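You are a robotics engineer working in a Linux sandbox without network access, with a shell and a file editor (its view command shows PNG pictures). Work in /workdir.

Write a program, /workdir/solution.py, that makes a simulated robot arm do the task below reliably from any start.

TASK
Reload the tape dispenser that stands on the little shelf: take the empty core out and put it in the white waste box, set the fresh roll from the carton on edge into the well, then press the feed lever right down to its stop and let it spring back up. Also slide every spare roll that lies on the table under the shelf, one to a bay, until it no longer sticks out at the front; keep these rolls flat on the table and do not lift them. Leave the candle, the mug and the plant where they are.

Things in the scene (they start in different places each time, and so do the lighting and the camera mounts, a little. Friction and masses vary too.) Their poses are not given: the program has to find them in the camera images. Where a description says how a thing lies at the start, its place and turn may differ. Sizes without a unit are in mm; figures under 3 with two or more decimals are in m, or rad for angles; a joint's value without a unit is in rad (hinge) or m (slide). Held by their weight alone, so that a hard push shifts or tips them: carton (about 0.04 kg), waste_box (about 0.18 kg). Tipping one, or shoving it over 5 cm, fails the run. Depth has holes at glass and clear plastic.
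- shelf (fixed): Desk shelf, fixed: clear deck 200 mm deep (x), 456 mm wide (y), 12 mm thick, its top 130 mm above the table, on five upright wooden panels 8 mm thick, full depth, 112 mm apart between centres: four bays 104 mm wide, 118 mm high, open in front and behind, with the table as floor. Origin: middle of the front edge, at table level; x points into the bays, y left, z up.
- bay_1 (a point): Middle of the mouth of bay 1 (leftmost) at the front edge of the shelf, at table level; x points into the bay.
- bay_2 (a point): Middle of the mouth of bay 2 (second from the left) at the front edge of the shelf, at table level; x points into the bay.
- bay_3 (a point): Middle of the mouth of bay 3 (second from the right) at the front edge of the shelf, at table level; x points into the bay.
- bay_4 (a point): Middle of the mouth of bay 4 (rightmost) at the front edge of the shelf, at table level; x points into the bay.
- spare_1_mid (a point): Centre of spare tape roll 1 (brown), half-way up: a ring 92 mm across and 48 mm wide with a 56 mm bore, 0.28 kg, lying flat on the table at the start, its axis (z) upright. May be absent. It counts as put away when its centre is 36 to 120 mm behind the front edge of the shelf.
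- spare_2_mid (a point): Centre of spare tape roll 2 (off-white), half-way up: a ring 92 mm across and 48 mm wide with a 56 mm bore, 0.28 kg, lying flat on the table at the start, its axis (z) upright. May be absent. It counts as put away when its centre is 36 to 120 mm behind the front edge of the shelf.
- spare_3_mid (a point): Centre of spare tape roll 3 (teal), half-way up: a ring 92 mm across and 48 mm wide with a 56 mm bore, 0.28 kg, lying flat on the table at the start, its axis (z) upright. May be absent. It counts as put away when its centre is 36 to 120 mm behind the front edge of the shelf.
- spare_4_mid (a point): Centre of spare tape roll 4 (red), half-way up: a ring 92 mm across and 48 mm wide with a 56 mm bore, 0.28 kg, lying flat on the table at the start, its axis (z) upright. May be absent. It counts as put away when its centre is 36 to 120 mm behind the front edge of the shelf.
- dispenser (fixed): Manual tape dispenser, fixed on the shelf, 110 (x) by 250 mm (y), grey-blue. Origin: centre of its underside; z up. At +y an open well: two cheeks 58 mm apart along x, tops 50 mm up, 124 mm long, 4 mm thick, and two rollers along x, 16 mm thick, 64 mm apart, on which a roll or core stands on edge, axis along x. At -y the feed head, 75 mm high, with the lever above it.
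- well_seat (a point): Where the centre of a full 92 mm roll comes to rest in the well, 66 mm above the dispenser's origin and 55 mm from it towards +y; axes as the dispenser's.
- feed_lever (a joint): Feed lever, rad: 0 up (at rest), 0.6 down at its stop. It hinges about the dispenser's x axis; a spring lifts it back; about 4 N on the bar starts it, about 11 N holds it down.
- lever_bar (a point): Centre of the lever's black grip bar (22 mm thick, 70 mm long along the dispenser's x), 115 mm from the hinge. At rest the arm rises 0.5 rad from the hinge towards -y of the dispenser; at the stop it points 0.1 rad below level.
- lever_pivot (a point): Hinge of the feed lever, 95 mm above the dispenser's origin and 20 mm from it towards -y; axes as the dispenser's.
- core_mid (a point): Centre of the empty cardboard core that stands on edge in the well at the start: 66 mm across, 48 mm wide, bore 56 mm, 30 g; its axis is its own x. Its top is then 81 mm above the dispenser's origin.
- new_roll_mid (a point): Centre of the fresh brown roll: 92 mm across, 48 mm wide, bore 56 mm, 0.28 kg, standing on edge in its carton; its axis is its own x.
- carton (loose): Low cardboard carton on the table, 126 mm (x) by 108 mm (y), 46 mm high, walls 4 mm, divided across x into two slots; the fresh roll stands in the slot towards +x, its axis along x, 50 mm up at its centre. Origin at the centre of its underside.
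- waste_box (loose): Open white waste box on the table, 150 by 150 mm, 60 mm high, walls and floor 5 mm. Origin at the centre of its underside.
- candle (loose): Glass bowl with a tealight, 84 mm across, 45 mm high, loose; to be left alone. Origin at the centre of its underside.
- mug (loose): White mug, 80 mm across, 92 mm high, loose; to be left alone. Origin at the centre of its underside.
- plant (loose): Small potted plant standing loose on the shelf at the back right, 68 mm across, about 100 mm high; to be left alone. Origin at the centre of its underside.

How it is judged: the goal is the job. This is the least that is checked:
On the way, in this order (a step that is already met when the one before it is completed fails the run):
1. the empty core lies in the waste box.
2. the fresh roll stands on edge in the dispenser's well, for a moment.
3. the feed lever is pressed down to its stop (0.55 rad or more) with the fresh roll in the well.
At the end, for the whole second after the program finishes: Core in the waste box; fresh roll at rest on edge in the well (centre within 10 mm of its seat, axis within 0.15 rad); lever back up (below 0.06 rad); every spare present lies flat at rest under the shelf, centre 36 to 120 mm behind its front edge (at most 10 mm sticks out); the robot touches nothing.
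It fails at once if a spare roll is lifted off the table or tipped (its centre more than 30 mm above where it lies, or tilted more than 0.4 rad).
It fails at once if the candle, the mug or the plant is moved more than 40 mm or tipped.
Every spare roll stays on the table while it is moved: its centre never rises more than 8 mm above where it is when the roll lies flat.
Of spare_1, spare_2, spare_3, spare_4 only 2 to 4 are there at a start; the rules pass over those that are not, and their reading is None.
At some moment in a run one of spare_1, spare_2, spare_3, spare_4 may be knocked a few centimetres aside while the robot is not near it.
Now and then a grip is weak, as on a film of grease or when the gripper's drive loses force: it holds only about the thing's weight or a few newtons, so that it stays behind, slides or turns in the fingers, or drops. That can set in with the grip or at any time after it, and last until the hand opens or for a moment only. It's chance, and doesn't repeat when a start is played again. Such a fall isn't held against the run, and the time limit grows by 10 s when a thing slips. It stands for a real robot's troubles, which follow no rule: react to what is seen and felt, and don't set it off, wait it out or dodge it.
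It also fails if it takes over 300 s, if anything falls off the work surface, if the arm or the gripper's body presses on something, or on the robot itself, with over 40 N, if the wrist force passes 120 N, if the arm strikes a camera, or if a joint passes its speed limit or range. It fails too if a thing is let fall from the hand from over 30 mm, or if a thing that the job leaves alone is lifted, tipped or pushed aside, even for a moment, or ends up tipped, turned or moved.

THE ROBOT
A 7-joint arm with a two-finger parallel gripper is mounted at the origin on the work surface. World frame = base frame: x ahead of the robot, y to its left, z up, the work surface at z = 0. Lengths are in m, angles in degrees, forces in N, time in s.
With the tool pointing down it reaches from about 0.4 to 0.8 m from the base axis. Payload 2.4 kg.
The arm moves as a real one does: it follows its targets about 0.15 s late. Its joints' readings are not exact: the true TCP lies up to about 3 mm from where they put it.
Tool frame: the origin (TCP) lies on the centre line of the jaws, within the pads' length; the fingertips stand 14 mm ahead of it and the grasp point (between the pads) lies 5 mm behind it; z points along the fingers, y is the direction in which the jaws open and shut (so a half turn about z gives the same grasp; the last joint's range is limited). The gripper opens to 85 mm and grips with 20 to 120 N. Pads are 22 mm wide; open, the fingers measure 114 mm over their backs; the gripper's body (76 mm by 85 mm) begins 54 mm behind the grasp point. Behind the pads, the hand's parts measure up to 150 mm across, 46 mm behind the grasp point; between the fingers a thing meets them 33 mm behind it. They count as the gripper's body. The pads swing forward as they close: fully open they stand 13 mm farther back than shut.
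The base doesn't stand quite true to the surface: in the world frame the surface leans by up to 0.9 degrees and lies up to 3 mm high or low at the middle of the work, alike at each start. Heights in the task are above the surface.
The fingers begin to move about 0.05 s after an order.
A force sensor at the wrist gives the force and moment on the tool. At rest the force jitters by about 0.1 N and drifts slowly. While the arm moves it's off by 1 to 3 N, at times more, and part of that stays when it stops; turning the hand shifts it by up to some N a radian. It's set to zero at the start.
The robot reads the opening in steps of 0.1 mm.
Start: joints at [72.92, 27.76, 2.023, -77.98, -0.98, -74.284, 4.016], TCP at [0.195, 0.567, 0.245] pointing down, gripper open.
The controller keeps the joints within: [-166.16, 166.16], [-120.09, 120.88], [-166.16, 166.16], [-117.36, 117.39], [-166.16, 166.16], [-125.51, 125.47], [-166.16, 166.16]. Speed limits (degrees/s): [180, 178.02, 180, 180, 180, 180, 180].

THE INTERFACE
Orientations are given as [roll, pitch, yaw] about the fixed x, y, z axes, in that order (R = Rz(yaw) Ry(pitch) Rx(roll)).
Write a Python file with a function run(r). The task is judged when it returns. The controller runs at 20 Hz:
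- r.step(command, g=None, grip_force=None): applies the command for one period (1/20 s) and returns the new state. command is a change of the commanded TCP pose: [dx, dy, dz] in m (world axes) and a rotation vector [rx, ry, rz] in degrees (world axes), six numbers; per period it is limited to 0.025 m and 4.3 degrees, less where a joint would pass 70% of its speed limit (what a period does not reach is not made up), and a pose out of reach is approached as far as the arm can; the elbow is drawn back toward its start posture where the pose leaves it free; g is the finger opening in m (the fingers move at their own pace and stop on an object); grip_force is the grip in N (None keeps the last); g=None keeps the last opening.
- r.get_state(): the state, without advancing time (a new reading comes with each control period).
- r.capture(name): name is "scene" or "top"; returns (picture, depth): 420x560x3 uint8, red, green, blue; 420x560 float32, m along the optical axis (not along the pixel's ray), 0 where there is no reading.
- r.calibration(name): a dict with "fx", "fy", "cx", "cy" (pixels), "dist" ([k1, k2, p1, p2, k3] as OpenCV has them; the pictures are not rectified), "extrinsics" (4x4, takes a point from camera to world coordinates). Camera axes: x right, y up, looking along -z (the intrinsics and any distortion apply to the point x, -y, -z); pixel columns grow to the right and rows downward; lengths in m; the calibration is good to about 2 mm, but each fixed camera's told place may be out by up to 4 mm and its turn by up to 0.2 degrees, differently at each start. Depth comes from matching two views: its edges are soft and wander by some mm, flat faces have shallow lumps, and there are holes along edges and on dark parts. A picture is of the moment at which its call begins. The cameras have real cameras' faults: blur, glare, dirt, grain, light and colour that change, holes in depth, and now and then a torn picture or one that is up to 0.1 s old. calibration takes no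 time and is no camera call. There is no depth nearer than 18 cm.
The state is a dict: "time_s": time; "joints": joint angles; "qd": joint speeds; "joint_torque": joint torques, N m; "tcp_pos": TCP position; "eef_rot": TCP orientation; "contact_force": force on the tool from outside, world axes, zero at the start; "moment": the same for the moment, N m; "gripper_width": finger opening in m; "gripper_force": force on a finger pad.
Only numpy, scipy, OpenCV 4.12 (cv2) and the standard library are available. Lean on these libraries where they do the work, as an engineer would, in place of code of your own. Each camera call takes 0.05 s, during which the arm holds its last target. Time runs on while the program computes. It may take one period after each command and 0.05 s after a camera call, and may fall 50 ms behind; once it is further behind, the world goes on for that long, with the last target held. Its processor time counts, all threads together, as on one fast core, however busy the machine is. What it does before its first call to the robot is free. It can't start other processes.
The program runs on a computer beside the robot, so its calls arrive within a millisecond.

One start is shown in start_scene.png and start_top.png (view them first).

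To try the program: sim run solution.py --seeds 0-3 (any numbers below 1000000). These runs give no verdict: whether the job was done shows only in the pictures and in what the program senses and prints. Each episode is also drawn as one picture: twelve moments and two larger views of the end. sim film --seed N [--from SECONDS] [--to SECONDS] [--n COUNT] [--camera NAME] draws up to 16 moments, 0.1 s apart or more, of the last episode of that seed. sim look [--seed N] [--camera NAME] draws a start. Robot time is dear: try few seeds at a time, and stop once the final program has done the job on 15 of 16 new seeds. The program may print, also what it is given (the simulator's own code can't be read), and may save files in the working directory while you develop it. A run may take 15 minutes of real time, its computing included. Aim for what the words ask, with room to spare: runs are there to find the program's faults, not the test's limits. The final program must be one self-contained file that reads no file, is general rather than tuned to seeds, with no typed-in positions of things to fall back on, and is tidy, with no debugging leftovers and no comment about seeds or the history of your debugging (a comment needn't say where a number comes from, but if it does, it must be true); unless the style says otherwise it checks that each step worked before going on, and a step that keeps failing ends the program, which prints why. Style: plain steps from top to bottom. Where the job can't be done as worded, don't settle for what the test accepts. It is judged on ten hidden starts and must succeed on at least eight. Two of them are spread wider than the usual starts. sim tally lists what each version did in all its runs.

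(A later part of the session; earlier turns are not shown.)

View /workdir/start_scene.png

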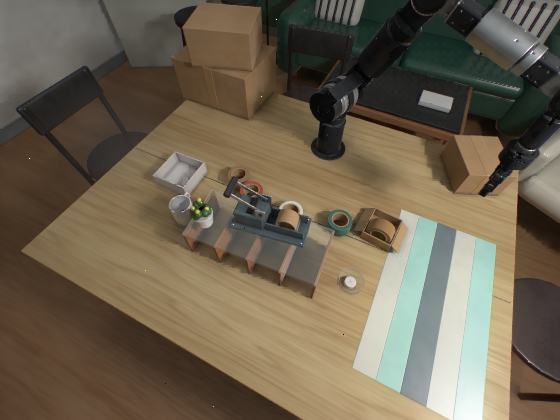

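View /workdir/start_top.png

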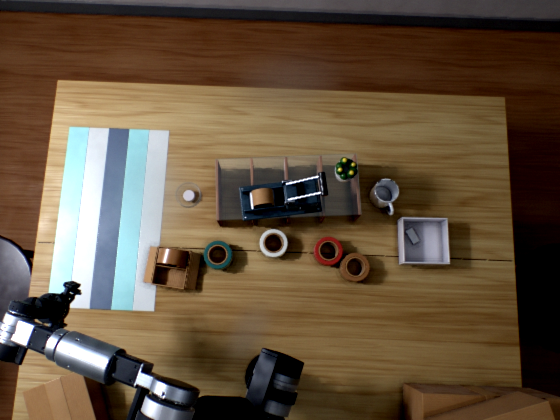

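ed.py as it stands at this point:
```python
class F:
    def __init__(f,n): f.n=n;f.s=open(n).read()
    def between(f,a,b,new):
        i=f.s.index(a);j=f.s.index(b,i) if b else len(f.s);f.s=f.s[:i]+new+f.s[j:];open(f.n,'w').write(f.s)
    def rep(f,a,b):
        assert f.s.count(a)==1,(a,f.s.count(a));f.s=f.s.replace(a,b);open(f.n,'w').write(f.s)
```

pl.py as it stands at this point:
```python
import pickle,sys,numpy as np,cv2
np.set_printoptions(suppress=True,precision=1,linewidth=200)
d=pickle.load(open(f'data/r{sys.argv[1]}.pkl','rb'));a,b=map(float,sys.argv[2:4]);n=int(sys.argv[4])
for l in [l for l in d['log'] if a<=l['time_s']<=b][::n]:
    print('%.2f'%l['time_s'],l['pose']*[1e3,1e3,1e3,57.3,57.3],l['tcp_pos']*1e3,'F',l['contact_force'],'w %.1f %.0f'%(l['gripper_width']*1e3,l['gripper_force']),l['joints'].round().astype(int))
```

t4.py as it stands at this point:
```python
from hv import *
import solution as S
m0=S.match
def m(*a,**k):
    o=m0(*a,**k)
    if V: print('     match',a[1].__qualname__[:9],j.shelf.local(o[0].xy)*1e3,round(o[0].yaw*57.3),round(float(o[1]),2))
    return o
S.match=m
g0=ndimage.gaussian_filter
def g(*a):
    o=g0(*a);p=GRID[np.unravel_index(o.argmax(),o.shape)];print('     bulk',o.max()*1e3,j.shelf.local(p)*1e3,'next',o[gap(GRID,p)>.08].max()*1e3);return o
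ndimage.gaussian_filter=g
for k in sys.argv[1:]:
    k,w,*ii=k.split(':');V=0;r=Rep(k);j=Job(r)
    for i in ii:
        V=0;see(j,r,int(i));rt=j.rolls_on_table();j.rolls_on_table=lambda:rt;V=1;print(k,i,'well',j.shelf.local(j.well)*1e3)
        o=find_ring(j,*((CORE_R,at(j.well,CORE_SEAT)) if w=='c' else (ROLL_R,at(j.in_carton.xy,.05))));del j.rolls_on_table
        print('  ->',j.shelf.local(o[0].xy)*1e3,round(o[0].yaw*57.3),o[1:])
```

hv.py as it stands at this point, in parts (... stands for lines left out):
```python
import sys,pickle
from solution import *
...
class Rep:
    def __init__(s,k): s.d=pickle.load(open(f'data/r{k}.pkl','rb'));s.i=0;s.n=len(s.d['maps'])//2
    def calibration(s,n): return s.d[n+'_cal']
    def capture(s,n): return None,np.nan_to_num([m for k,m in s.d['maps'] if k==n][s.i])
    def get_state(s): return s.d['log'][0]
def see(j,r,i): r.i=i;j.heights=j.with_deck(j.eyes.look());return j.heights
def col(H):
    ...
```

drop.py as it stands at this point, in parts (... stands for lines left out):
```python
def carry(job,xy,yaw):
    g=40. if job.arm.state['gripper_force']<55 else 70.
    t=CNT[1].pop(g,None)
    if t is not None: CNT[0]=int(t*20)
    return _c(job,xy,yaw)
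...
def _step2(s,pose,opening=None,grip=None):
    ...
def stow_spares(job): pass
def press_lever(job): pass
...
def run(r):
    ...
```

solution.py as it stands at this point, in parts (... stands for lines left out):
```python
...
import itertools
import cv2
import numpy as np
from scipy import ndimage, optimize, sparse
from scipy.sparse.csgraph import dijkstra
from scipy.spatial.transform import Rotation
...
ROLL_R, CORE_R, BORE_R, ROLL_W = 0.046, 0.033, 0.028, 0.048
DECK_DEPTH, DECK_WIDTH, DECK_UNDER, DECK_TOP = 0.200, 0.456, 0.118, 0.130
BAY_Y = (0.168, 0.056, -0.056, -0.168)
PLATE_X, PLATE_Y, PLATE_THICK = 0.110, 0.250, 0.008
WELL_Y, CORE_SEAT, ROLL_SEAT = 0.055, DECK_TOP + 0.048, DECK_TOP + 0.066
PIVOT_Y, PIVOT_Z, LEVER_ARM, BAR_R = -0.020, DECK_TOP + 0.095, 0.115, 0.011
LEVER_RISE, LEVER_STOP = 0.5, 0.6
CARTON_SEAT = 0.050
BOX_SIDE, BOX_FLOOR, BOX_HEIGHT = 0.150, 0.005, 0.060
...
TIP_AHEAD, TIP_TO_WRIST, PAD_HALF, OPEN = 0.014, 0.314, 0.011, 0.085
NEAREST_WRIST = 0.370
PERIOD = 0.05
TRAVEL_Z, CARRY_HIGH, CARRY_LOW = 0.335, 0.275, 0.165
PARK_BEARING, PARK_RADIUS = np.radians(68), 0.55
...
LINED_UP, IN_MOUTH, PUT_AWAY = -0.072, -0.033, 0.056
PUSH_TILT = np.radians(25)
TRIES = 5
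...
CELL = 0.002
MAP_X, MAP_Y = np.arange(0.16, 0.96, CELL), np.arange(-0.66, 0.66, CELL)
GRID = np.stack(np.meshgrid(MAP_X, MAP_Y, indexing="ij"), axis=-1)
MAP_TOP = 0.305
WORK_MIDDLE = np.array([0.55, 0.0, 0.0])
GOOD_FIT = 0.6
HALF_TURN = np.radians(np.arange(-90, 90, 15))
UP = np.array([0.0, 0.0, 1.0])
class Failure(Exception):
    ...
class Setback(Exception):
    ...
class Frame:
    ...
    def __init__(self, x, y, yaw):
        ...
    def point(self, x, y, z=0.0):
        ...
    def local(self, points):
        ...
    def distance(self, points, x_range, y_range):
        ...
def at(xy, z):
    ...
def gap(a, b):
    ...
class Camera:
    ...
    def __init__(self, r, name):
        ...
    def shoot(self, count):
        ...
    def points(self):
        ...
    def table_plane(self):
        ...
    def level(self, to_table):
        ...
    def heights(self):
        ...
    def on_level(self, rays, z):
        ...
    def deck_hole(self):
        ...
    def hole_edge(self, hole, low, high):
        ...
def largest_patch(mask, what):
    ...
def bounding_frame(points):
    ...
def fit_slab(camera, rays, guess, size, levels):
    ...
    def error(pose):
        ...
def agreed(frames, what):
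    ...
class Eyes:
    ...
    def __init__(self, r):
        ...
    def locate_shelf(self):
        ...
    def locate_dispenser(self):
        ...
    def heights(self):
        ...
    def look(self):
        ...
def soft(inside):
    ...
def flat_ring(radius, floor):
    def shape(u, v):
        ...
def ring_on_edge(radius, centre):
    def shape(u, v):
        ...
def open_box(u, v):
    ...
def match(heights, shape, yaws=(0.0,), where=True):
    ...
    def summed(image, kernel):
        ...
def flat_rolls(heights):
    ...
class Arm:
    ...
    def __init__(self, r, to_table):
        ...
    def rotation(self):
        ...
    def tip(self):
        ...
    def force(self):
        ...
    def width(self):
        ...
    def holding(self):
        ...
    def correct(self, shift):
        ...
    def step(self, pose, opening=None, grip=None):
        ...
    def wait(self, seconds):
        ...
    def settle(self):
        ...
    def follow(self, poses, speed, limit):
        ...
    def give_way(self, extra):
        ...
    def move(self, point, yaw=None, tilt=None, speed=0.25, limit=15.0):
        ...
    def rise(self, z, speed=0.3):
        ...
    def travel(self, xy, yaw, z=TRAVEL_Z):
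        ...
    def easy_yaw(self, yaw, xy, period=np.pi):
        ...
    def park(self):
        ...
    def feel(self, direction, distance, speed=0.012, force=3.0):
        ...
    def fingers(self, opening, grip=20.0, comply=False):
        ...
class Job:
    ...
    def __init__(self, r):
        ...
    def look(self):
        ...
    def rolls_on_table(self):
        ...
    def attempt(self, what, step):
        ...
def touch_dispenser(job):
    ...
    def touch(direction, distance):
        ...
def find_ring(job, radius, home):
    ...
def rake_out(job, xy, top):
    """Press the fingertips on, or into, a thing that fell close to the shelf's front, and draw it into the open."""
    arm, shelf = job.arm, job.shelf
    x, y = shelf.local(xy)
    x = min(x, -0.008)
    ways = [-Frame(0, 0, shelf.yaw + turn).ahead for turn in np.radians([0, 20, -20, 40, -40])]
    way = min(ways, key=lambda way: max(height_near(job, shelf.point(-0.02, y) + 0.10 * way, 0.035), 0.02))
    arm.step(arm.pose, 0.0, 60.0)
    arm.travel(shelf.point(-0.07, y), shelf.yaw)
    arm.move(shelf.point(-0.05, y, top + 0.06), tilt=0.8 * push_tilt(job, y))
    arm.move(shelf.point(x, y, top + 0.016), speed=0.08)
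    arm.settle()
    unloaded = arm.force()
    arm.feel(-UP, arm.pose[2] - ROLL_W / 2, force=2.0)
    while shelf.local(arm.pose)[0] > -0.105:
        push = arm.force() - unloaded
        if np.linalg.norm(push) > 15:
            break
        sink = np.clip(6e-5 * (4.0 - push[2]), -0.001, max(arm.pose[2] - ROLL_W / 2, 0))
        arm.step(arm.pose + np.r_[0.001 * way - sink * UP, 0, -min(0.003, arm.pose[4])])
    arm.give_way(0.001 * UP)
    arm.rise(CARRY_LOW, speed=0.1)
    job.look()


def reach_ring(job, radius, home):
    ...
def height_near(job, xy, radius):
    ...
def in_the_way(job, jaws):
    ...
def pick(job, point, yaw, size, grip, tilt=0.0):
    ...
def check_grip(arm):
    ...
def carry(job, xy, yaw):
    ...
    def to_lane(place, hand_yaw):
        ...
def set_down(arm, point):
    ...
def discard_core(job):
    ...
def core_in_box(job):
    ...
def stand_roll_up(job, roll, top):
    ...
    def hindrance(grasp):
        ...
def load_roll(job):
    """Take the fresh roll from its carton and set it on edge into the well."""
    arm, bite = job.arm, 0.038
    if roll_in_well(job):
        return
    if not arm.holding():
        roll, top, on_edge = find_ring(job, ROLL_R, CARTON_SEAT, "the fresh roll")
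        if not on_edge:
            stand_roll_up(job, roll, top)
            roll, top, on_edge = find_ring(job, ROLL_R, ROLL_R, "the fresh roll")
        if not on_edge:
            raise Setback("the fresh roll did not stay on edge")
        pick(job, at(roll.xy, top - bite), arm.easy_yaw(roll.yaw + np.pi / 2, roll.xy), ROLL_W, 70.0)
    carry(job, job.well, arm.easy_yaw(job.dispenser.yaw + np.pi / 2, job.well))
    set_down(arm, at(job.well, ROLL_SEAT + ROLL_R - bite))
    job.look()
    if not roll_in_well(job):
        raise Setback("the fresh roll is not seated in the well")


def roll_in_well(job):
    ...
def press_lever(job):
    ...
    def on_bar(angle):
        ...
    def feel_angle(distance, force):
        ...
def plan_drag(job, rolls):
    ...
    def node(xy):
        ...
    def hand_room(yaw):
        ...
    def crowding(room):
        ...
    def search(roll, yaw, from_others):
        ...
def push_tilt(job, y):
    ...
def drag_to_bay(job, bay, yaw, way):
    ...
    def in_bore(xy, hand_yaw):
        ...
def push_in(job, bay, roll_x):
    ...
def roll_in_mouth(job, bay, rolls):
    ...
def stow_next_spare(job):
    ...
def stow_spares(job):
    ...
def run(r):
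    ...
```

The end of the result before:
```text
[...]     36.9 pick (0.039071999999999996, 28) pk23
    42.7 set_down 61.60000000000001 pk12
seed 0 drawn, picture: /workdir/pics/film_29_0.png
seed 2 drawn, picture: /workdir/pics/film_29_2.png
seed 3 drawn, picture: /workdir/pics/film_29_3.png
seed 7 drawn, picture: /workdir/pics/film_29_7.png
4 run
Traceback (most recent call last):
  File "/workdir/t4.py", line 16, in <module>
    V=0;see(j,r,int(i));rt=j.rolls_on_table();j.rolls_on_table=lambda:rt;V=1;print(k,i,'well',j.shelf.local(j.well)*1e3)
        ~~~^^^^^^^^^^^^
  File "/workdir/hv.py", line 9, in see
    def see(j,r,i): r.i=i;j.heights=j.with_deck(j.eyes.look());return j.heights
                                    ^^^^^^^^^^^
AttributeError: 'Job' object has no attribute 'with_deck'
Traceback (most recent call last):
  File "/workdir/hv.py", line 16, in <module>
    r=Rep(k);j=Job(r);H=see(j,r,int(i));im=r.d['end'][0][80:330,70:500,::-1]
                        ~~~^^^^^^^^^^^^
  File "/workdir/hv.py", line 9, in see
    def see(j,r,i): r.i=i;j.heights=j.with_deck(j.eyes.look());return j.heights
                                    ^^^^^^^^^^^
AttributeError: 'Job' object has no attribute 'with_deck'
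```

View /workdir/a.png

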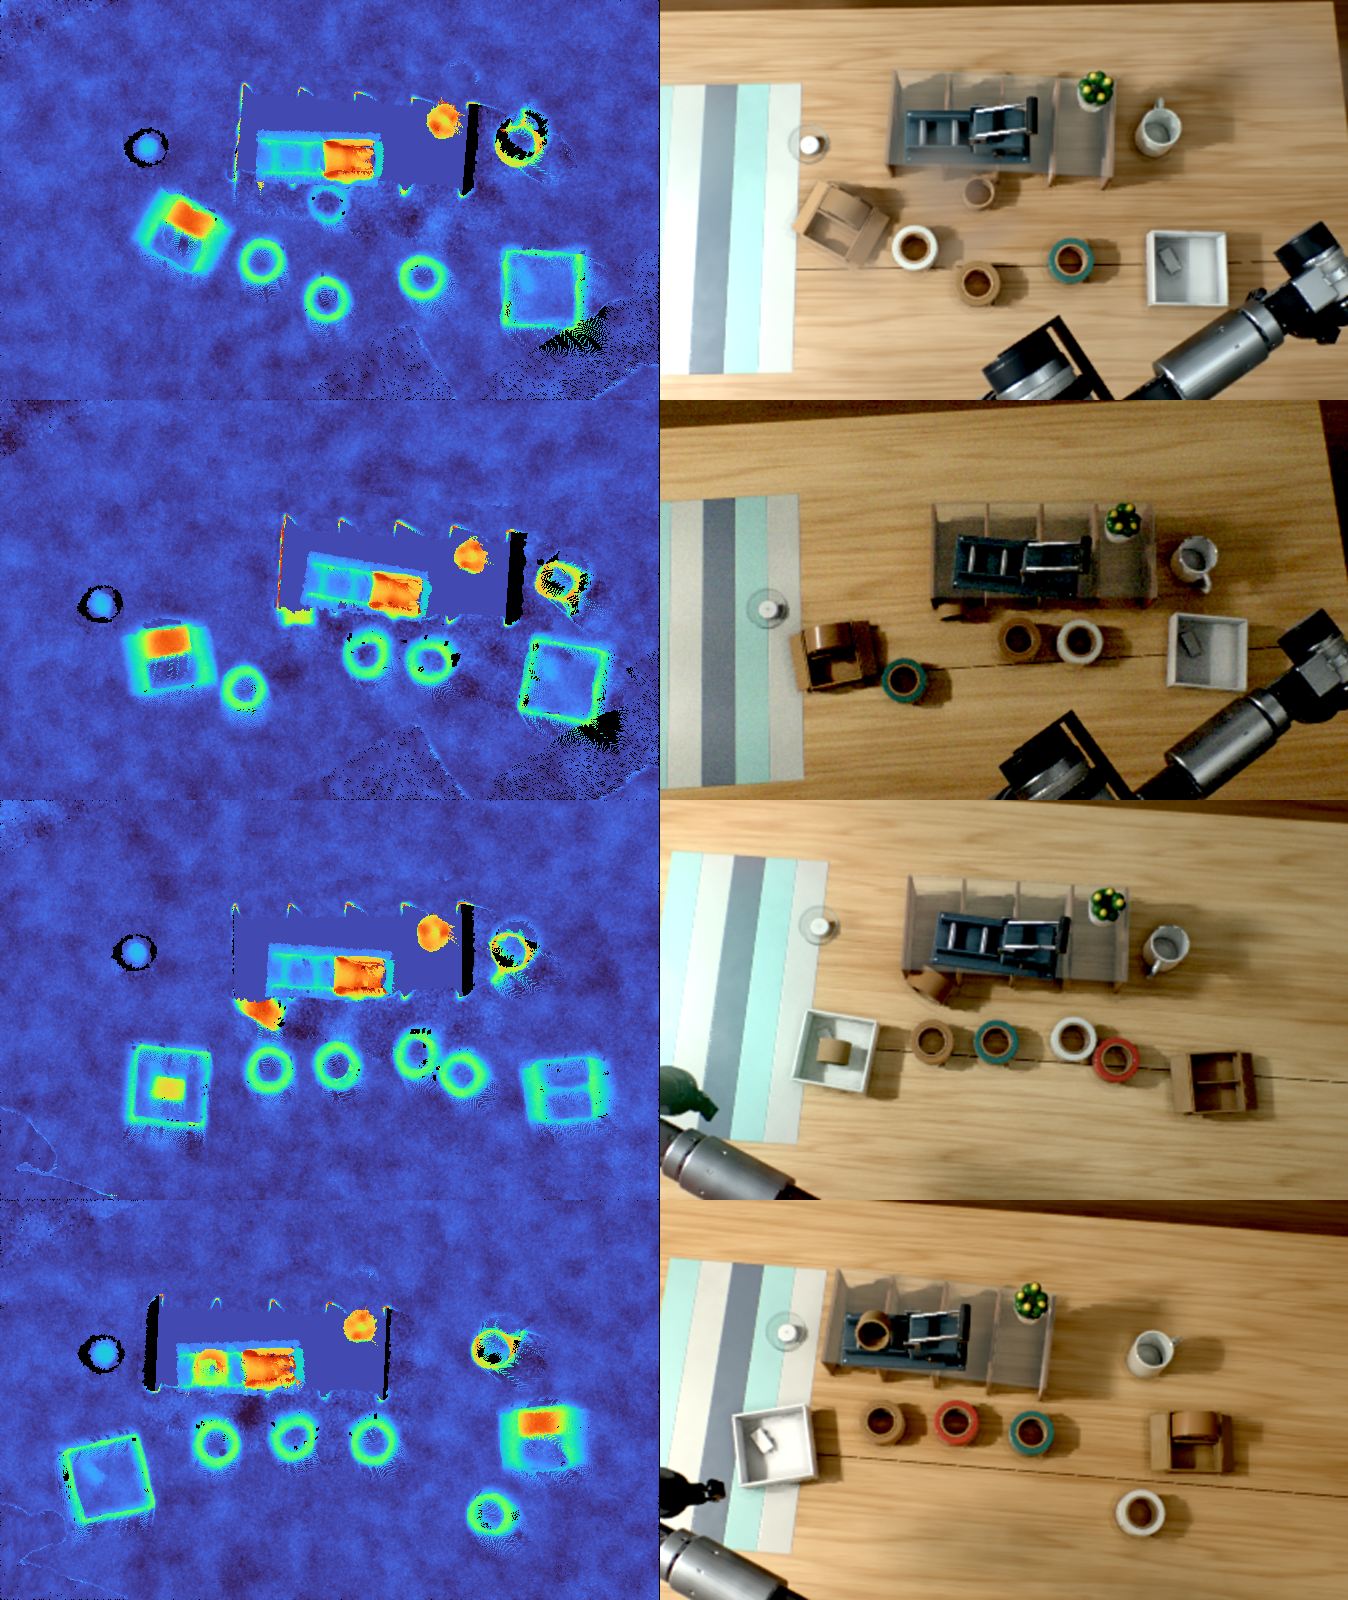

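```bash
cd /workdir; sed -i 's/j.with_deck(j.eyes.look())/j.eyes.look()/' hv.py; python3 - <<'E'
from ed import F
f=F('solution.py')
f.rep('find_ring(job, ROLL_R, CARTON_SEAT, "the fresh roll")','reach_ring(job, ROLL_R, home)')
f.rep('find_ring(job, ROLL_R, ROLL_R, "the fresh roll")','reach_ring(job, ROLL_R, home)')
f.rep("arm, bite = job.arm, 0.038","arm, home, bite = job.arm, at(job.in_carton.xy, CARTON_SEAT), 0.038")
E
grep -n "^def \|^class " solution.py | tr '\n' ' '; wc -l solution.py; python3 pl.py 1933663 35.5 44 5; python3 pl.py 1808380 33 37 4; python3 t4.py A1985230:c:1:2:3 A2066394:r:-1 | grep -v match; python3 hv.py 1985230 1933663 1808380
```

View /workdir/a.png

```text
47:class Failure(Exception): 51:class Setback(Exception): 55:class Frame: 77:def at(xy, z): 81:def gap(a, b): 87:class Camera: 162:def largest_patch(mask, what): 169:def bounding_frame(points): 175:def fit_slab(camera, rays, guess, size, levels): 193:def agreed(frames, what): 200:class Eyes: 242:def soft(inside): 247:def flat_ring(radius, floor): 255:def ring_on_edge(radius, centre): 262:def open_box(u, v): 267:def match(heights, shape, yaws=(0.0,), where=True): 298:def flat_rolls(heights): 311:class Arm: 454:class Job: 495:def touch_dispenser(job): 523:def find_ring(job, radius, home): 558:def rake_out(job, xy, top): 583:def reach_ring(job, radius, home): 597:def height_near(job, xy, radius): 603:def in_the_way(job, jaws): 610:def pick(job, point, yaw, size, grip, tilt=0.0): 635:def check_grip(arm): 640:def carry(job, xy, yaw): 657:def set_down(arm, point): 668:def discard_core(job): 691:def core_in_box(job): 696:def stand_roll_up(job, roll, top): 723:def load_roll(job): 743:def roll_in_well(job): 748:def press_lever(job): 777:def plan_drag(job, rolls): 837:def push_tilt(job, y): 843:def drag_to_bay(job, bay, yaw, way): 876:def push_in(job, bay, roll_x): 898:def roll_in_mouth(job, bay, rolls): 910:def stow_next_spare(job): 933:def stow_spares(job): 941:def run(r): 953 solution.py
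35.53 [459.4  61.7 335.   -3.8   0. ] [459.1  61.4 350. ] F [-1.2 -0.6 -0.1] w 0.0 0 [  5   7   8 -91  -1 -83  17]
35.78 [461.1  61.6 317.2  -3.8   1.7] [460.9  61.7 347.8] F [-0.2 -0.6  1.8] w 0.0 0 [  6   7   7 -91  -1 -82  17]
36.03 [466.4  61.3 260.3  -3.8   7. ] [464.8  61.1 309.9] F [-0.8 -0.3  0.8] w 0.0 0 [  8   6   6 -98  -2 -73  17]
36.28 [472.3  60.9 198.1  -3.8  12.9] [469.4  59.9 249.9] F [-2.   0.3 -0.2] w 0.0 0 [  10    6    4 -107   -4  -58   19]
36.53 [477.7  60.5 141.1  -3.8  18.3] [474.3  61.1 188.1] F [-0.6  0.   0.5] w 0.0 0 [  17    9   -3 -116   -7  -42   22]
36.78 [479.4  60.4 123.   -3.8  20. ] [476.2  57.4 145.3] F [-0.9 -0.3 -0.6] w 0.0 0 [  35   16  -23 -117    1  -30   18]
37.03 [489.6  59.7 110.7  -3.8  20. ] [480.5  58.2 135.5] F [-1.3 -0.4  0.4] w 0.0 0 [  38   19  -26 -117    4  -28   15]
37.28 [502.4  58.9  95.4  -3.8  20. ] [493.4  56.4 120.8] F [-0.6 -0.9  0.2] w 0.0 0 [  35   21  -24 -116    5  -26   13]
37.53 [514.6  58.1  80.7  -3.8  20. ] [506.1  55.4 105.2] F [-1.6 -0.6  0.4] w 0.0 0 [  33   24  -22 -115    7  -24   12]
37.78 [516.   58.   79.   -3.8  20. ] [513.4  54.9  95.7] F [-0.7 -0.5 -0.2] w 0.0 0 [  31   25  -21 -114    7  -23   11]
38.03 [516.   58.   79.   -3.8  20. ] [512.1  56.5  94.6] F [-1.2 -0.7  0. ] w 0.0 0 [  32   25  -22 -115    8  -23   11]
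38.28 [516.   58.   77.8  -3.8  20. ] [507.7  54.8  93. ] F [-1.4 -1.  -0.2] w 0.0 0 [  32   25  -22 -115    8  -23   10]
38.53 [516.   58.   74.8  -3.8  20. ] [507.6  54.9  91.5] F [-1.1 -0.5 -0.2] w 0.0 0 [  32   25  -22 -115    8  -22   10]
38.78 [516.   58.   71.8  -3.8  20. ] [507.3  54.3  88. ] F [-1.  -0.4 -0.1] w 0.0 0 [  32   26  -22 -116    9  -22   10]
39.03 [516.   58.   68.8  -3.8  20. ] [507.2  54.5  84.8] F [-1.1 -0.4  0. ] w 0.0 0 [  32   26  -22 -116    9  -21   10]
39.28 [514.   57.1  68.9  -3.8  20. ] [507.6  54.6  82.8] F [-4.5 -0.9 11.6] w -0.0 6 [  32   26  -22 -116    9  -21    9]
39.53 [511.1  56.2  69.5  -3.8  19.5] [506.2  53.8  83. ] F [-0.9 -0.4  5.2] w -0.0 3 [  32   26  -22 -116   10  -21    9]
39.78 [506.3  54.8  69.5  -3.8  18.6] [500.3  53.1  83.1] F [-0.9 -0.4  1.7] w -0.0 1 [  32   26  -22 -116   10  -22    9]
40.03 [501.5  53.4  68.4  -3.8  17.8] [495.2  51.1  83. ] F [-1.3 -0.7 -0. ] w 0.0 0 [  32   26  -22 -116   10  -23    8]
40.28 [496.7  52.   67.2  -3.8  16.9] [490.5  49.4  82.1] F [-0.9 -0.6 -0.2] w 0.0 0 [  32   26  -22 -116   10  -24    8]
40.53 [491.9  50.6  66.   -3.8  16. ] [485.8  48.   81. ] F [-1.2 -0.6 -0.3] w 0.0 0 [  31   26  -22 -116   11  -25    7]
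40.78 [487.1  49.2  64.7  -3.8  15.2] [481.   46.5  79.8] F [-0.6 -0.3 -0. ] w 0.0 0 [  31   25  -22 -116   11  -26    7]
41.03 [482.3  47.8  63.5  -3.8  14.3] [476.2  45.1  78.7] F [-1.1 -0.7 -0.2] w 0.0 0 [  31   25  -22 -116   11  -27    6]
41.28 [477.5  46.4  62.3  -3.8  13.5] [471.3  43.7  77.5] F [-1.  -0.7 -0. ] w 0.0 0 [  31   25  -22 -116   12  -27    6]
41.53 [472.7  45.   61.1  -3.8  12.6] [466.5  42.3  76.4] F [-0.7 -1.1 -0.1] w 0.0 0 [  31   25  -23 -116   12  -28    5]
41.78 [467.9  43.6  59.8  -3.8  11.8] [461.8  40.9  75.2] F [-1.2 -0.6 -0.3] w 0.0 0 [  31   25  -23 -116   12  -29    5]
42.03 [463.1  42.2  58.6  -3.8  10.9] [457.   39.6  74.2] F [-1.1 -0.4 -0.1] w 0.0 0 [  31   25  -23 -116   13  -30    4]
42.28 [458.3  40.8  57.4  -3.8  10. ] [452.3  38.2  73.3] F [-1.  -0.6  0.7] w 0.0 0 [  30   25  -23 -117   13  -31    3]
42.53 [453.5  39.4  56.3  -3.8   9.2] [447.4  36.7  71.9] F [-0.8 -0.4  0.2] w 0.0 0 [  30   25  -23 -117   13  -32    3]
42.78 [448.7  38.   55.1  -3.8   8.3] [442.5  35.3  70.6] F [-1.2 -0.5 -0. ] w 0.0 0 [  30   26  -23 -117   14  -32    2]
43.03 [443.9  36.6  53.9  -3.8   7.5] [437.7  33.9  69.4] F [-1.  -0.8  0.1] w 0.0 0 [  30   26  -23 -117   14  -33    2]
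43.28 [439.1  35.2  52.7  -3.8   6.6] [432.9  32.5  68.3] F [-1.  -0.8  0.1] w 0.0 0 [  30   26  -24 -117   14  -34    1]
43.53 [434.3  33.8  51.5  -3.8   5.7] [428.1  31.1  67.2] F [-1.  -0.5  0.4] w 0.0 0 [  30   26  -24 -117   15  -35    1]
43.78 [429.5  32.4  50.4  -3.8   4.9] [423.3  29.6  66.1] F [-0.6 -0.4  0.3] w 0.0 0 [  30   26  -24 -117   15  -35    0]
33.00 [623.7 237.6 241.2 105.    0. ] [629.1 237.  264.1] F [-0.6  0.6 -0.5] w 85.0 0 [ 22  37   4 -60  -3 -84 -80]
33.20 [623.7 237.6 241.2 105.    0. ] [629.6 237.1 255.8] F [-0.5  0.4  0. ] w 85.0 0 [ 22  37   4 -61  -3 -82 -80]
33.40 [623.7 237.6 235.9 105.    0. ] [629.2 237.1 252.6] F [-0.2  0.4 -0. ] w 85.0 0 [ 22  38   4 -61  -3 -82 -80]
33.60 [623.7 237.6 228.9 105.    0. ] [628.6 237.2 245.5] F [-0.7  0.2 -0. ] w 85.0 0 [ 22  38   4 -62  -3 -81 -80]
33.80 [623.7 237.6 221.9 105.    0. ] [628.2 238.  238.2] F [-0.8  0.3  0.5] w 85.0 0 [ 22  38   4 -63  -3 -80 -80]
34.00 [623.7 237.6 214.9 105.    0. ] [628.1 238.2 231.2] F [-0.8  0.5 -0.1] w 85.0 0 [ 22  38   4 -63  -3 -79 -80]
34.20 [623.7 237.6 207.9 105.    0. ] [628.2 237.6 224.3] F [-0.9  0.2  0.2] w 85.0 0 [ 22  38   4 -64  -3 -78 -80]
34.40 [623.7 237.6 200.9 105.    0. ] [628.3 237.3 217.2] F [-0.6  0.8 -0.1] w 85.0 0 [ 22  38   4 -65  -3 -78 -79]
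34.60 [623.7 237.6 193.9 105.    0. ] [628.2 237.2 210.2] F [-0.5  0.7  0.1] w 85.0 0 [ 21  39   4 -65  -3 -77 -79]
34.80 [623.7 237.6 191.2 105.    0. ] [628.1 237.1 204. ] F [-0.9  0.3  0.1] w 85.0 0 [ 21  39   4 -66  -3 -76 -79]
35.00 [623.7 237.6 191.2 105.    0. ] [628.2 237.1 202.7] F [-0.6  0.4 -0.1] w 85.0 0 [ 21  39   4 -66  -3 -76 -79]
35.20 [623.7 237.6 191.2 105.    0. ] [628.3 237.2 202.6] F [-0.9  0.1 -0.1] w 73.1 0 [ 21  39   4 -66  -3 -76 -79]
35.40 [623.8 237.6 191.2 105.    0. ] [629.  237.1 203.7] F [1.9 0.8 7.7] w 64.2 17 [ 21  39   4 -66  -3 -76 -79]
35.60 [623.9 237.7 191.2 105.    0. ] [630.1 237.1 205.3] F [ 3.3  2.3 21.5] w 60.7 35 [ 21  39   4 -66  -3 -76 -79]
35.80 [623.9 237.7 191.2 105.    0. ] [631.9 237.4 208.4] F [ 5.1  2.5 21.7] w 56.4 34 [ 21  39   4 -66  -3 -76 -79]
36.00 [623.9 237.7 195.2 105.    0. ] [631.9 237.4 208.4] F [ 4.9  2.1 20.1] w 56.4 34 [ 21  39   5 -66  -3 -76 -79]
36.20 [623.9 237.7 211.2 105.    0. ] [632.5 237.3 215.3] F [ 5.3  3.7 15.8] w 49.6 28 [ 21  38   5 -65  -4 -77 -79]
36.40 [623.9 237.7 227.2 105.    0. ] [628.1 236.9 226.9] F [-0.9  0.8 -0.9] w 39.1 28 [ 21  38   5 -64  -4 -79 -79]
36.60 [623.9 237.7 240.5 105.    0. ] [628.5 237.9 243.5] F [-1.   0.1 -0.2] w 39.1 28 [ 21  38   5 -62  -4 -81 -79]
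36.80 [623.9 237.7 241.2 105.    0. ] [629.  237.9 253. ] F [-0.8  0.6  0. ] w 39.1 28 [ 21  37   5 -61  -4 -82 -79]
37.00 [623.9 237.7 250.6 105.    0. ] [628.5 237.6 254.3] F [-0.7  0.7 -0.7] w 39.1 28 [ 21  37   6 -61  -4 -82 -79]
A1985230 1 well [ 58.  119.1]
     bulk 8.03338669415957 [-48.5  33.2] next 3.634406756759604
  -> [-29.1  36.2] 45 (0.048, False)
A1985230 2 well [ 58.  119.1]
     bulk 7.776603529388306 [-52.3  30.8] next 2.682618309765983
  -> [-42.1  34.4] -2 (0.048, False)
A1985230 3 well [ 58.  119.1]
     bulk 8.224447141995036 [-48.1  29.2] next 1.8752985366788657
  -> [-40.4  34. ] -5 (0.048, False)
A2066394 -1 well [61.5 93.2]
     bulk 11.63139288238512 [-169.5  364.4] next 9.797211840732636
  -> [-168.5  366.4] 0 (np.float32(0.07045075), False)
```

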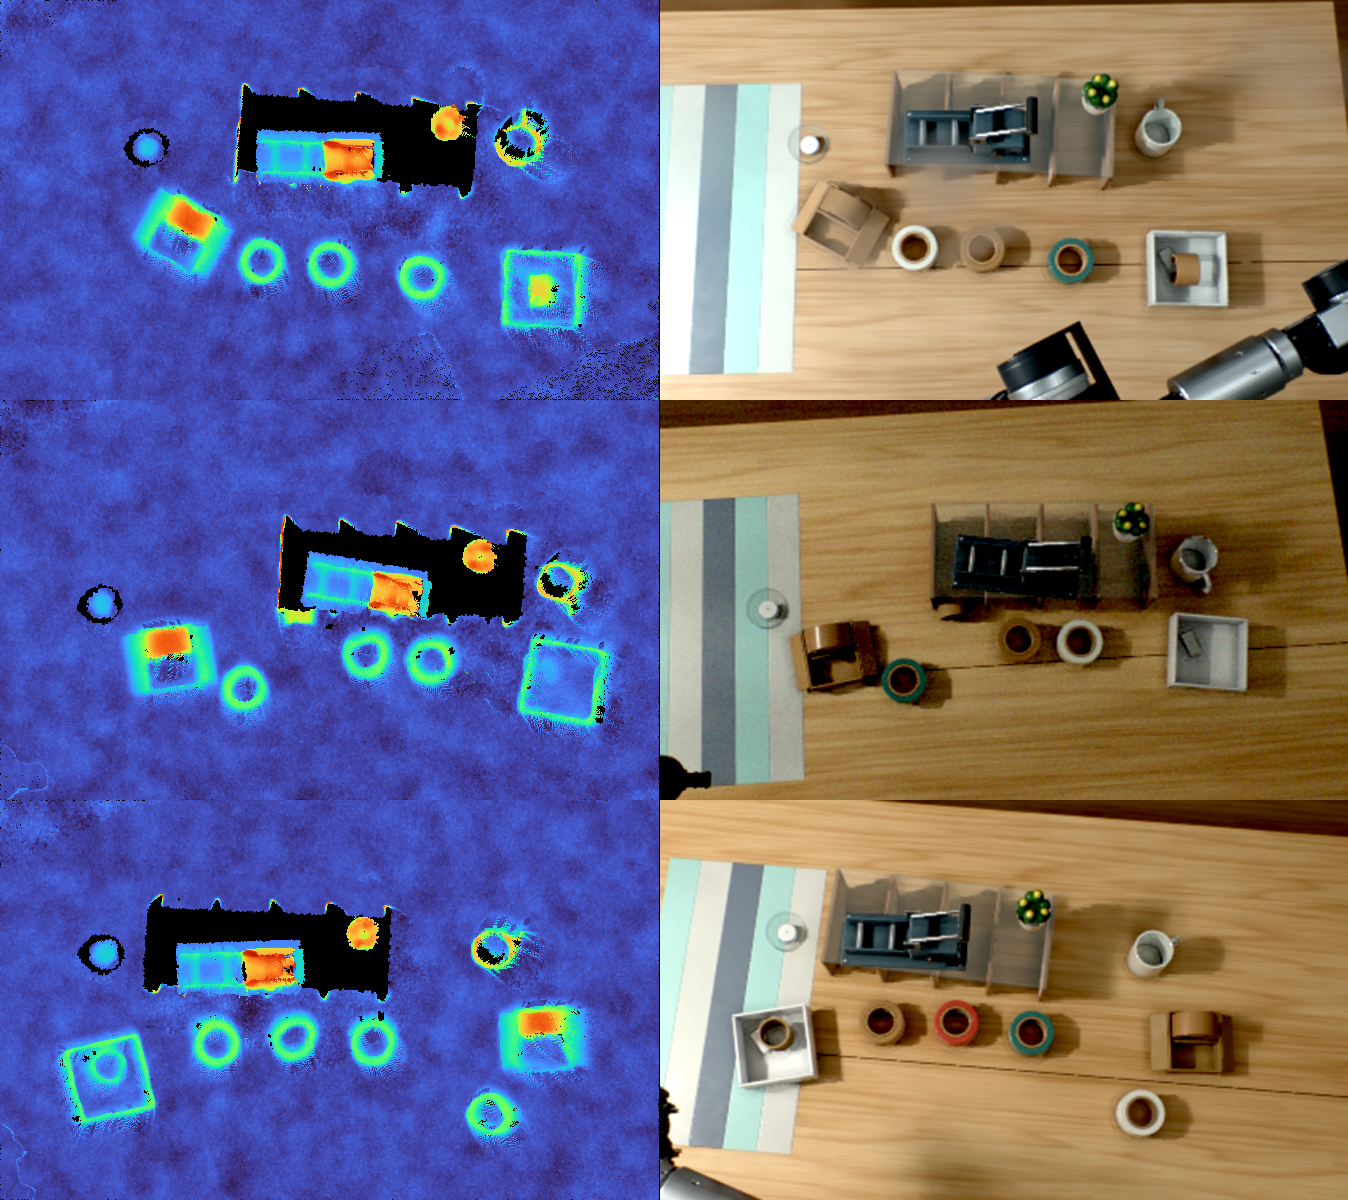

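```bash
cd /workdir; python3 - <<'E'
from ed import F
f=F('solution.py')
f.rep("x = min(x, -0.008)","x = min(x + 0.006, -0.004)");f.rep("tilt=0.8 * push_tilt(job, y))","tilt=push_tilt(job, y), speed=0.12)")
f=F('drop.py')
f.between("PLAN=","CNT=","PLAN={1985230:{70.:0.9},1808380:{70.:1.9},2066394:{70.:3.9},1917572:{70.:'flat'}}\n")
f.rep("    if t is not None:","""    if t=='flat':
        a=job.arm;_c(job,np.array([.38,.24]),yaw);a.move([.38,.24,.056]);a.settle();a.fingers(.085);a.rise(.07);a.move([.47,.24,.075],speed=.06,limit=30);raise Setback('toppled')
    if t is not None:""")
E
cat > t5.py <<'E'
from hv import *
import glob
for k in ['1985230','1836672','1933663','2066394','1843469','1925138','2205726','1808380','2145792','1917572']:
    r=Rep(k);j=Job(r);o=[]
    for i in (0,1):
        H=see(j,r,i)
        for h in [H]+[c.heights() for c in j.eyes.cameras]:
            o.append(match(h,ring_on_edge(ROLL_R,.05),HALF_TURN[3:10],gap(GRID,j.in_carton.xy)<.012)[0].yaw*57.3)
    m=largest_patch((H>.062)&(gap(GRID,j.in_carton.xy)<.065),'');P=GRID[m];w,v=np.linalg.eigh(np.cov(P.T))
    print(k,np.array(o),'pca %.1f rect %.1f'%(np.degrees(np.arctan(v[1,0]/v[0,0])),bounding_frame(P).yaw*57.3),'2nd %.2f'%match(H,ring_on_edge(ROLL_R,.05),HALF_TURN,(gap(GRID,j.in_carton.xy)>.06)&(j.from_shelf>.02))[1],'box %.2f'%match(j.before,open_box,HALF_TURN/2)[1],'%.2f'%match(j.before,open_box,HALF_TURN/2,gap(GRID,j.box.xy)>.04)[1])
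E
python3 t5.py; cat solution.py dbg.py drop.py > devdrop.py; sim run devdrop.py --seeds 0,3,7,9;python3 hv.py 1985230:2 2066394:2 1808380:2 1917572:2
```

View /workdir/a.png

```text
1985230 [-30.4 -32.  -28.6 -28.6 -27.9 -28.6] pca -26.2 rect -26.6 2nd 0.35 box 0.56 0.93
1836672 [4.8 2.5 3.9 3.1 2.1 2.6] pca 4.7 rect 0.0 2nd 1.15 box 0.37 0.90
1933663 [9.2 9.4 7.8 9.1 9.1 7.4] pca 9.6 rect 10.9 2nd 1.12 box 0.61 0.95
2066394 [ 9.2  9.1  7.2 10.5 10.1 10.3] pca 7.8 rect 11.3 2nd 1.12 box 0.42 0.94
1843469 [-5.7 -4.8 -7.3 -5.5 -8.5 -4.5] pca -4.1 rect -3.2 2nd 1.13 box 0.43 0.94
1925138 [14.1 12.6 13.9 13.7 12.7 14.5] pca 14.7 rect 14.0 2nd 1.23 box 0.68 0.95
2205726 [15.4 14.9 16.7 18.5 21.4 16.9] pca 19.2 rect 19.7 2nd 1.23 box 0.53 0.94
1808380 [ 1.  -0.1 -0.4  1.6  3.3 -0.6] pca 3.3 rect 0.0 2nd 1.23 box 0.43 0.94
2145792 [-3.9 -1.1 -6.5 -4.4 -1.7 -7.1] pca -5.5 rect -5.7 2nd 1.23 box 0.51 0.92
1917572 [29.  27.4 31.  29.1 27.5 31.2] pca 29.1 rect 30.1 2nd 1.01 box 0.52 0.93
seed 0: ran (101.28 s, 7.03 s of it while the program computed)
  peaks (forces smoothed over 0.04 s; joint_speed as a share of its limit): {'wrist_N': 17.73, 'joint_speed': 0.55}
  printed:
    key 1985230
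    0.0 __init__ None pk0
    17.3 touch_dispenser (array([-0.7,  2.9, -1.8]), array([575.7, -36.9]), 3) pk12
    17.3 find_ring (array([645. ,  77.4]), -5, 211, True) pk0
    23.4 pick (0.047212, 41) pk6
    34.0 set_down 46.400000000000006 pk17
    35.6 find_ring (array([519.1, 279. ]), -31, 96, True) pk0
    45.6 pick (0.047063999999999995, 72) pk5
    DROP 46.475 [-138.   301.7] 0.16663486970303135
    setback while trying to set the fresh roll in the well: it slipped out of the fingers
    51.9 find_ring (array([347.3, 266.3]), 17, 48, False) pk0
    setback while trying to set the fresh roll in the well: the hand met something at [0.4 0.3 0.1]
    63.7 find_ring (array([346.1, 267.2]), -17, 48, False) pk0
    setback while trying to set the fresh roll in the well: the hand met something at [0.4 0.3 0.1]
    76.7 find_ring (array([345.8, 265.7]), -17, 48, False) pk0
    setback while trying to set the fresh roll in the well: the hand met something at [0.4 0.3 0.1]
    86.9 find_ring (array([346.6, 264.4]), -17, 48, False) pk0
    setback while trying to set the fresh roll in the well: the hand met something at [0.3 0.2 0.1]
    stopped: could not set the fresh roll in the well in 5 tries
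    fronts []
seed 3: ran (123.5 s, 7.95 s of it while the program computed)
  peaks (forces smoothed over 0.04 s; joint_speed as a share of its limit): {'wrist_N': 18.51, 'joint_speed': 0.45}
  printed:
    key 2066394
    0.0 __init__ None pk0
    17.0 touch_dispenser (array([-0.3,  0.8, -1.8]), array([554.1, -38.4]), 4) pk13
    17.0 find_ring (array([617.1,  56.2]), -3, 211, True) pk0
    23.2 pick (0.047212, 41) pk9
    31.6 set_down 46.19999999999999 pk20
    33.4 find_ring (array([ 409.4, -468.8]), 10, 96, True) pk0
    44.0 pick (0.047063999999999995, 72) pk6
    DROP 47.9 [-57.6  94.3] 0.2767834215555727
    setback while trying to set the fresh roll in the well: it slipped out of the fingers
    52.5 find_ring (array([513.4,  43.1]), -17, 48, False) pk0
    69.4 find_ring (array([490.3,  62.4]), 3, 48, False) pk0
    setback while trying to set the fresh roll in the well: the hand met something at [0.5 0.1 0.1]
    82.9 find_ring (array([485.2,  62. ]), -30, 48, False) pk0
    setback while trying to set the fresh roll in the well: the hand met something at [0.5 0.1 0.1]
    95.7 find_ring (array([488.9,  62.4]), 11, 48, False) pk0
    setback while trying to set the fresh roll in the well: the hand met something at [0.5 0.1 0.1]
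    108.5 find_ring (array([490.6,  62.5]), 20, 48, False) pk0
    setback while trying to set the fresh roll in the well: the hand met something at [0.5 0.1 0.1]
    stopped: could not set the fresh roll in the well in 5 tries
    fronts []
seed 7: ran (117.76 s, 7.21 s of it while the program computed)
  peaks (forces smoothed over 0.04 s; joint_speed as a share of its limit): {'wrist_N': 22.91, 'joint_speed': 0.7}
  printed:
    key 1808380
    0.0 __init__ None pk0
    17.1 touch_dispenser (array([-2.3,  2.6, -1.8]), array([559.5, 121.2]), 4) pk11
    17.1 find_ring (array([621.8, 237. ]), 0, 211, True) pk0
    23.2 pick (0.047212, 41) pk6
    31.3 set_down 45.900000000000006 pk14
    33.0 find_ring (array([ 513.4, -422.5]), 2, 96, True) pk0
    43.6 pick (0.047063999999999995, 72) pk6
    DROP 45.4833 [-149.1 -294.8] 0.16724918099149916
    setback while trying to set the fresh roll in the well: it slipped out of the fingers
    52.6 find_ring (array([ 291.7, -109. ]), -17, 48, False) pk0
    setback while trying to set the fresh roll in the well: the hand met something at [ 0.3 -0.1  0.1]
    68.5 find_ring (array([ 290. , -110.6]), 17, 48, False) pk0
    setback while trying to set the fresh roll in the well: the hand met something at [ 0.3 -0.1  0.1]
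    84.4 find_ring (array([ 289.4, -111.1]), -17, 48, False) pk0
    setback while trying to set the fresh roll in the well: the hand met something at [ 0.3 -0.1  0.1]
    100.0 find_ring (array([ 288.7, -112.2]), 17, 48, False) pk0
    setback while trying to set the fresh roll in the well: the hand met something at [ 0.3 -0.1  0.1]
    stopped: could not set the fresh roll in the well in 5 tries
    fronts []
seed 9: ran (113.83 s, 7.23 s of it while the program computed)
  peaks (forces smoothed over 0.04 s; joint_speed as a share of its limit): {'wrist_N': 17.89, 'joint_speed': 0.35}
  printed:
    key 1917572
    0.0 __init__ None pk0
    17.2 touch_dispenser (array([ 0.8,  4. , -1.6]), array([596.1, -43.5]), 2) pk9
    17.2 find_ring (array([646.7,  79.9]), 6, 211, True) pk0
    28.7 set_down 178.6 pk9
    setback while trying to put the core in the waste box: the grip is weak
    31.9 find_ring (array([648.4,  81.1]), 9, 211, True) pk0
    39.6 pick (0.047063999999999995, 46) pk2
    49.9 set_down 46.3 pk19
    51.5 find_ring (array([443.5, 462.9]), 29, 96, True) pk0
    61.0 pick (0.047063999999999995, 72) pk5
    setback while trying to set the fresh roll in the well: toppled
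    69.6 find_ring (array([460.7, 257.8]), -17, 48, False) pk0
    setback while trying to set the fresh roll in the well: the hand met something at [0.5 0.3 0.1]
    80.3 find_ring (array([460.2, 257.1]), -17, 48, False) pk0
    setback while trying to set the fresh roll in the well: the hand met something at [0.4 0.2 0.1]
    90.8 find_ring (array([460.3, 256.3]), 17, 48, False) pk0
    setback while trying to set the fresh roll in the well: the hand met something at [0.5 0.3 0.1]
    101.3 find_ring (array([460.1, 255.7]), 17, 48, False) pk0
    setback while trying to set the fresh roll in the well: the hand met something at [0.4 0.2 0.1]
    stopped: could not set the fresh roll in the well in 5 tries
    fronts []
seed 0 drawn, picture: /workdir/pics/film_33_0.png
seed 3 drawn, picture: /workdir/pics/film_33_3.png
seed 7 drawn, picture: /workdir/pics/film_33_7.png
seed 9 drawn, picture: /workdir/pics/film_33_9.png
4 run
```

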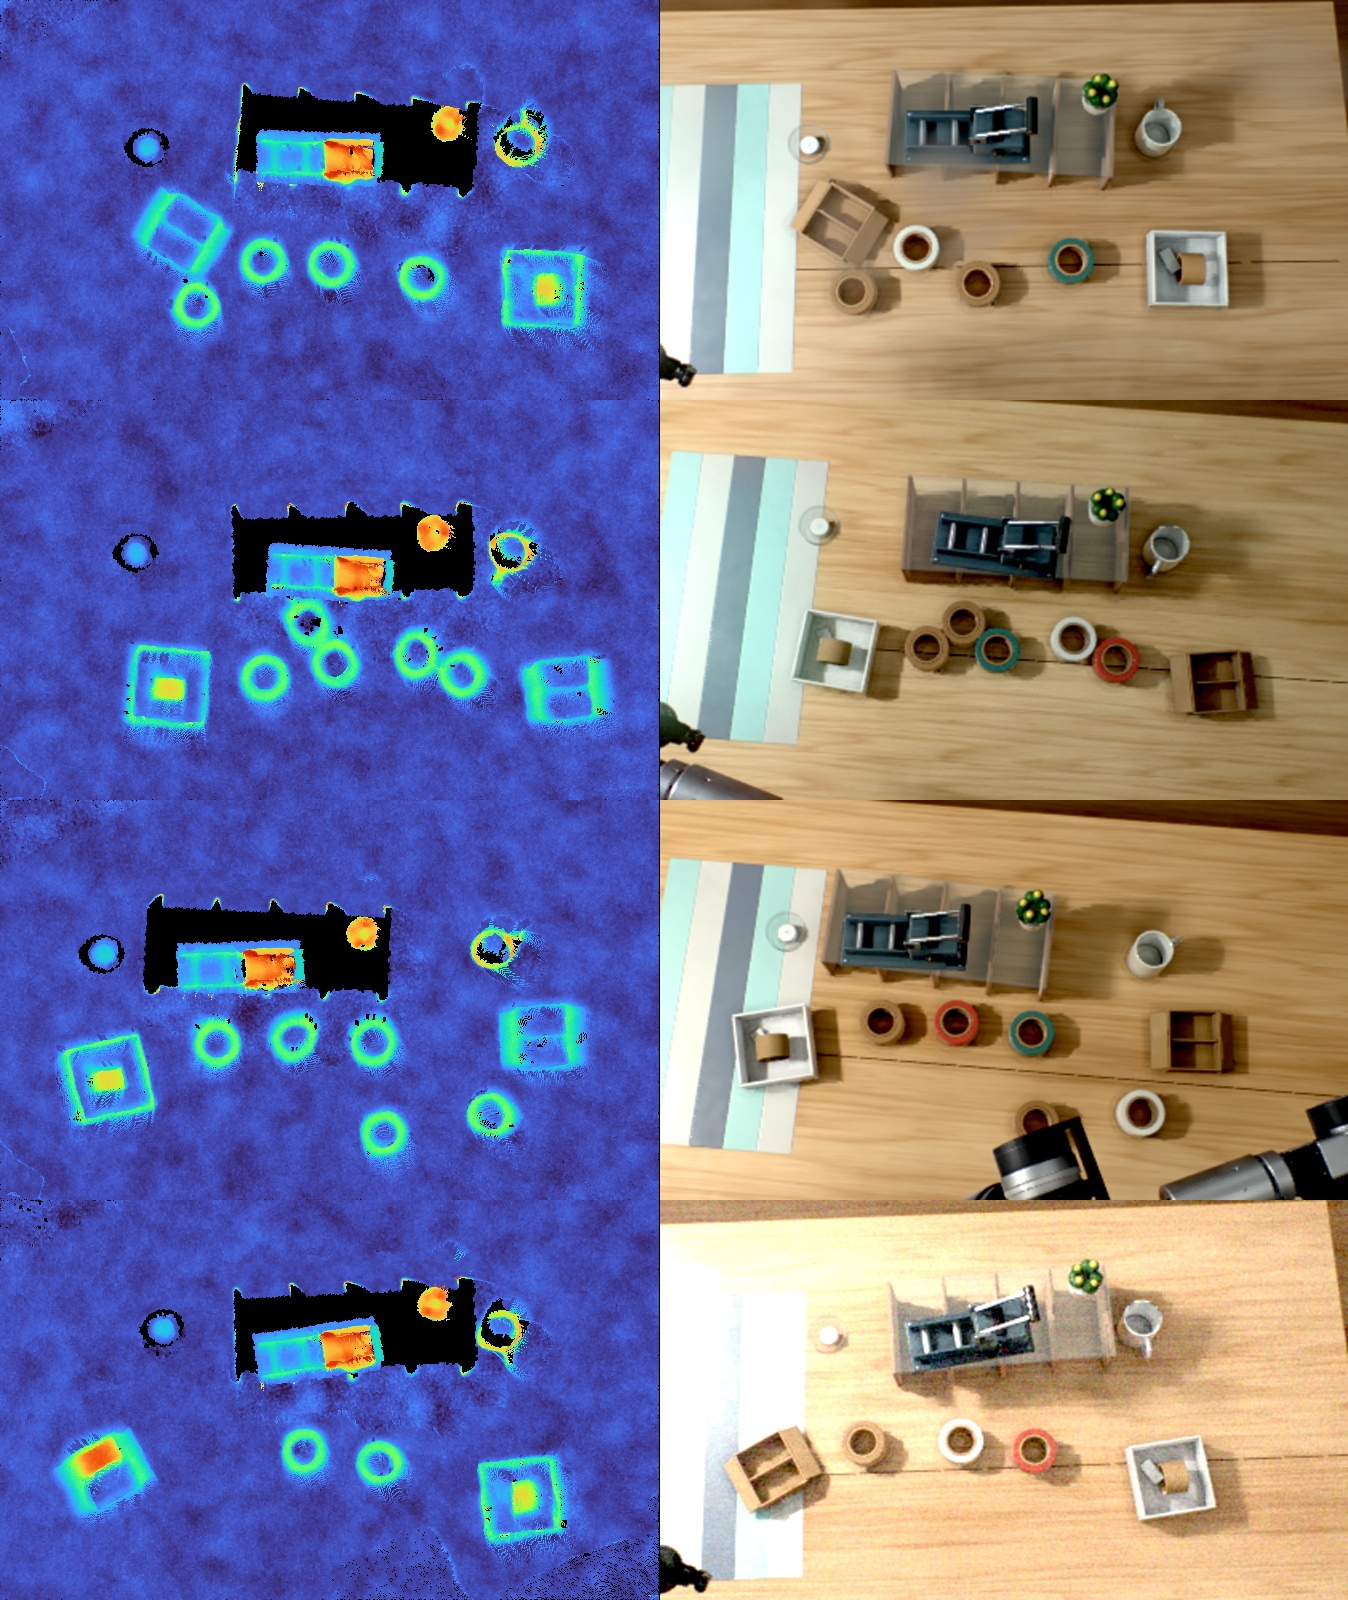

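```bash
cd /workdir; python3 - <<'E'
import pickle,numpy as np
np.set_printoptions(suppress=True,precision=1,linewidth=200)
for k,t0,c in(('1917572',70,(460.3,256.5)),('1808380',53,(290,-110.5)),('1985230',52,(346.3,266))):
    L=pickle.load(open(f'data/r{k}.pkl','rb'))['log'];last=0
    for i,l in enumerate(L):
        if l['time_s']>max(t0,last+3) and abs(l['pose'][4])>.7 and np.linalg.norm(l['contact_force']-L[i-4]['contact_force'])>4.5 and l['pose'][2]<.07:
            last=l['time_s'];y=l['pose'][3];A=np.array([[np.cos(y),np.sin(y),0],[-np.sin(y),np.cos(y),0],[0,0,1]])
            print(k,'%.1f'%last,A@(l['pose'][:3]*1e3-[*c,0]),round(y*57.3),'F',A@(l['contact_force']-L[i-4]['contact_force']),'M',A@(l['moment']-L[i-4]['moment'])*1e3,l['gripper_width'],l['joints'],l['eef_rot'])
E
sim film --seed 9 --from 73 --to 77 --n 4
```

```text
1917572 75.8 [-8.4 33.2 49.7] -46 F [-3.9 -0.1  8.1] M [-240.7 -409.2 -162.4] 0.051059999999999994 [  69.6   47.5  -18.1 -100.3  -39.9  -52.3  131.6] [179. -45. -45.]
1917572 86.3 [ -8.2 -31.6  49.7] -46 F [-4.2 -1.2  5.7] M [ 115.7 -178.2   52.7] 0.051059999999999994 [  73.3   43.   -19.5 -111.2  -42.3  -48.5  137.3] [179.  -45.  -45.1]
1917572 96.8 [-7.6 31.9 49.7] -46 F [-3.8 -0.8  6.2] M [-232.  -268.  -140.7] 0.051059999999999994 [  70.9   48.2  -20.  -100.1  -38.2  -51.5  130.5] [179.  -45.  -45.2]
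1917572 107.4 [ -7.3 -32.7  49.7] -46 F [-3.6 -0.4  5.5] M [  87.1 -227.4   28.7] 0.051059999999999994 [  73.3   43.   -19.6 -111.3  -42.2  -48.4  137.4] [179.  -45.  -45.2]
1808380 60.7 [-8.2 33.6 48.5] -95 F [-8.6 -0.2 17.2] M [ -545.5 -1061.7  -296.8] 0.051059999999999994 [  69.5   77.4  -66.9 -116.8   36.1  -45.    83.2] [179.1 -45.8 -94.8]
1808380 76.9 [ -6.6 -32.1  48.5] 54 F [-6.1 -0.9 11.6] M [ 227.5 -579.5   82.1] 0.051059999999999994 [ -26.    42.9  -39.3 -116.8   66.3  -78.  -162.5] [-179.9  -44.2   54.1]
1808380 92.1 [-7.1 31.5 49.7] -96 F [-5.4 -1.  10.3] M [-366.9 -582.9 -211.2] 0.051059999999999994 [  69.4   77.7  -67.2 -116.9   36.5  -45.4   83. ] [179.1 -45.8 -95.3]
1808380 108.2 [ -8.6 -31.9  48.5] 54 F [-5.8 -1.6 11.7] M [ 214.8 -602.2   75.8] 0.051059999999999994 [ -26.    43.2  -39.8 -116.9   66.6  -78.3 -162.8] [-179.9  -44.2   53.7]
1985230 58.3 [ -5.8 -32.9  47.3] 142 F [-5.4 -0.8 13.5] M [ 253.3 -957.2    8.3] 0.051059999999999994 [  10.2   42.7   10.6  -93.4   30.3  -74.6 -138.5] [-178.8  -45.2  141.6]
1985230 72.5 [-7.4 32.9 48.5] -37 F [-3.4 -0.   8.2] M [-210.  -544.6  -73.1] 0.051059999999999994 [  85.7   42.1  -20.2 -113.5  -40.2  -48.9  138.8] [178.8 -44.8 -36.5]
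1985230 82.6 [-6.7 31.5 48.5] -37 F [-3.5  0.1  8.6] M [-259.3 -530.5 -108.8] 0.051059999999999994 [  84.6   41.4  -18.8 -114.   -41.4  -49.4  139.8] [178.8 -44.8 -36.6]
1985230 92.9 [ -5.3 -33.1  48.5] -38 F [-4.1 -0.6  9. ] M [ 193.6 -590.6   57.8] 0.051059999999999994 [ 110.1   56.2  -47.5 -116.8   -5.9  -37.1  114.9] [178.8 -44.9 -36.8]
picture: /workdir/pics/part_1_9.png
```

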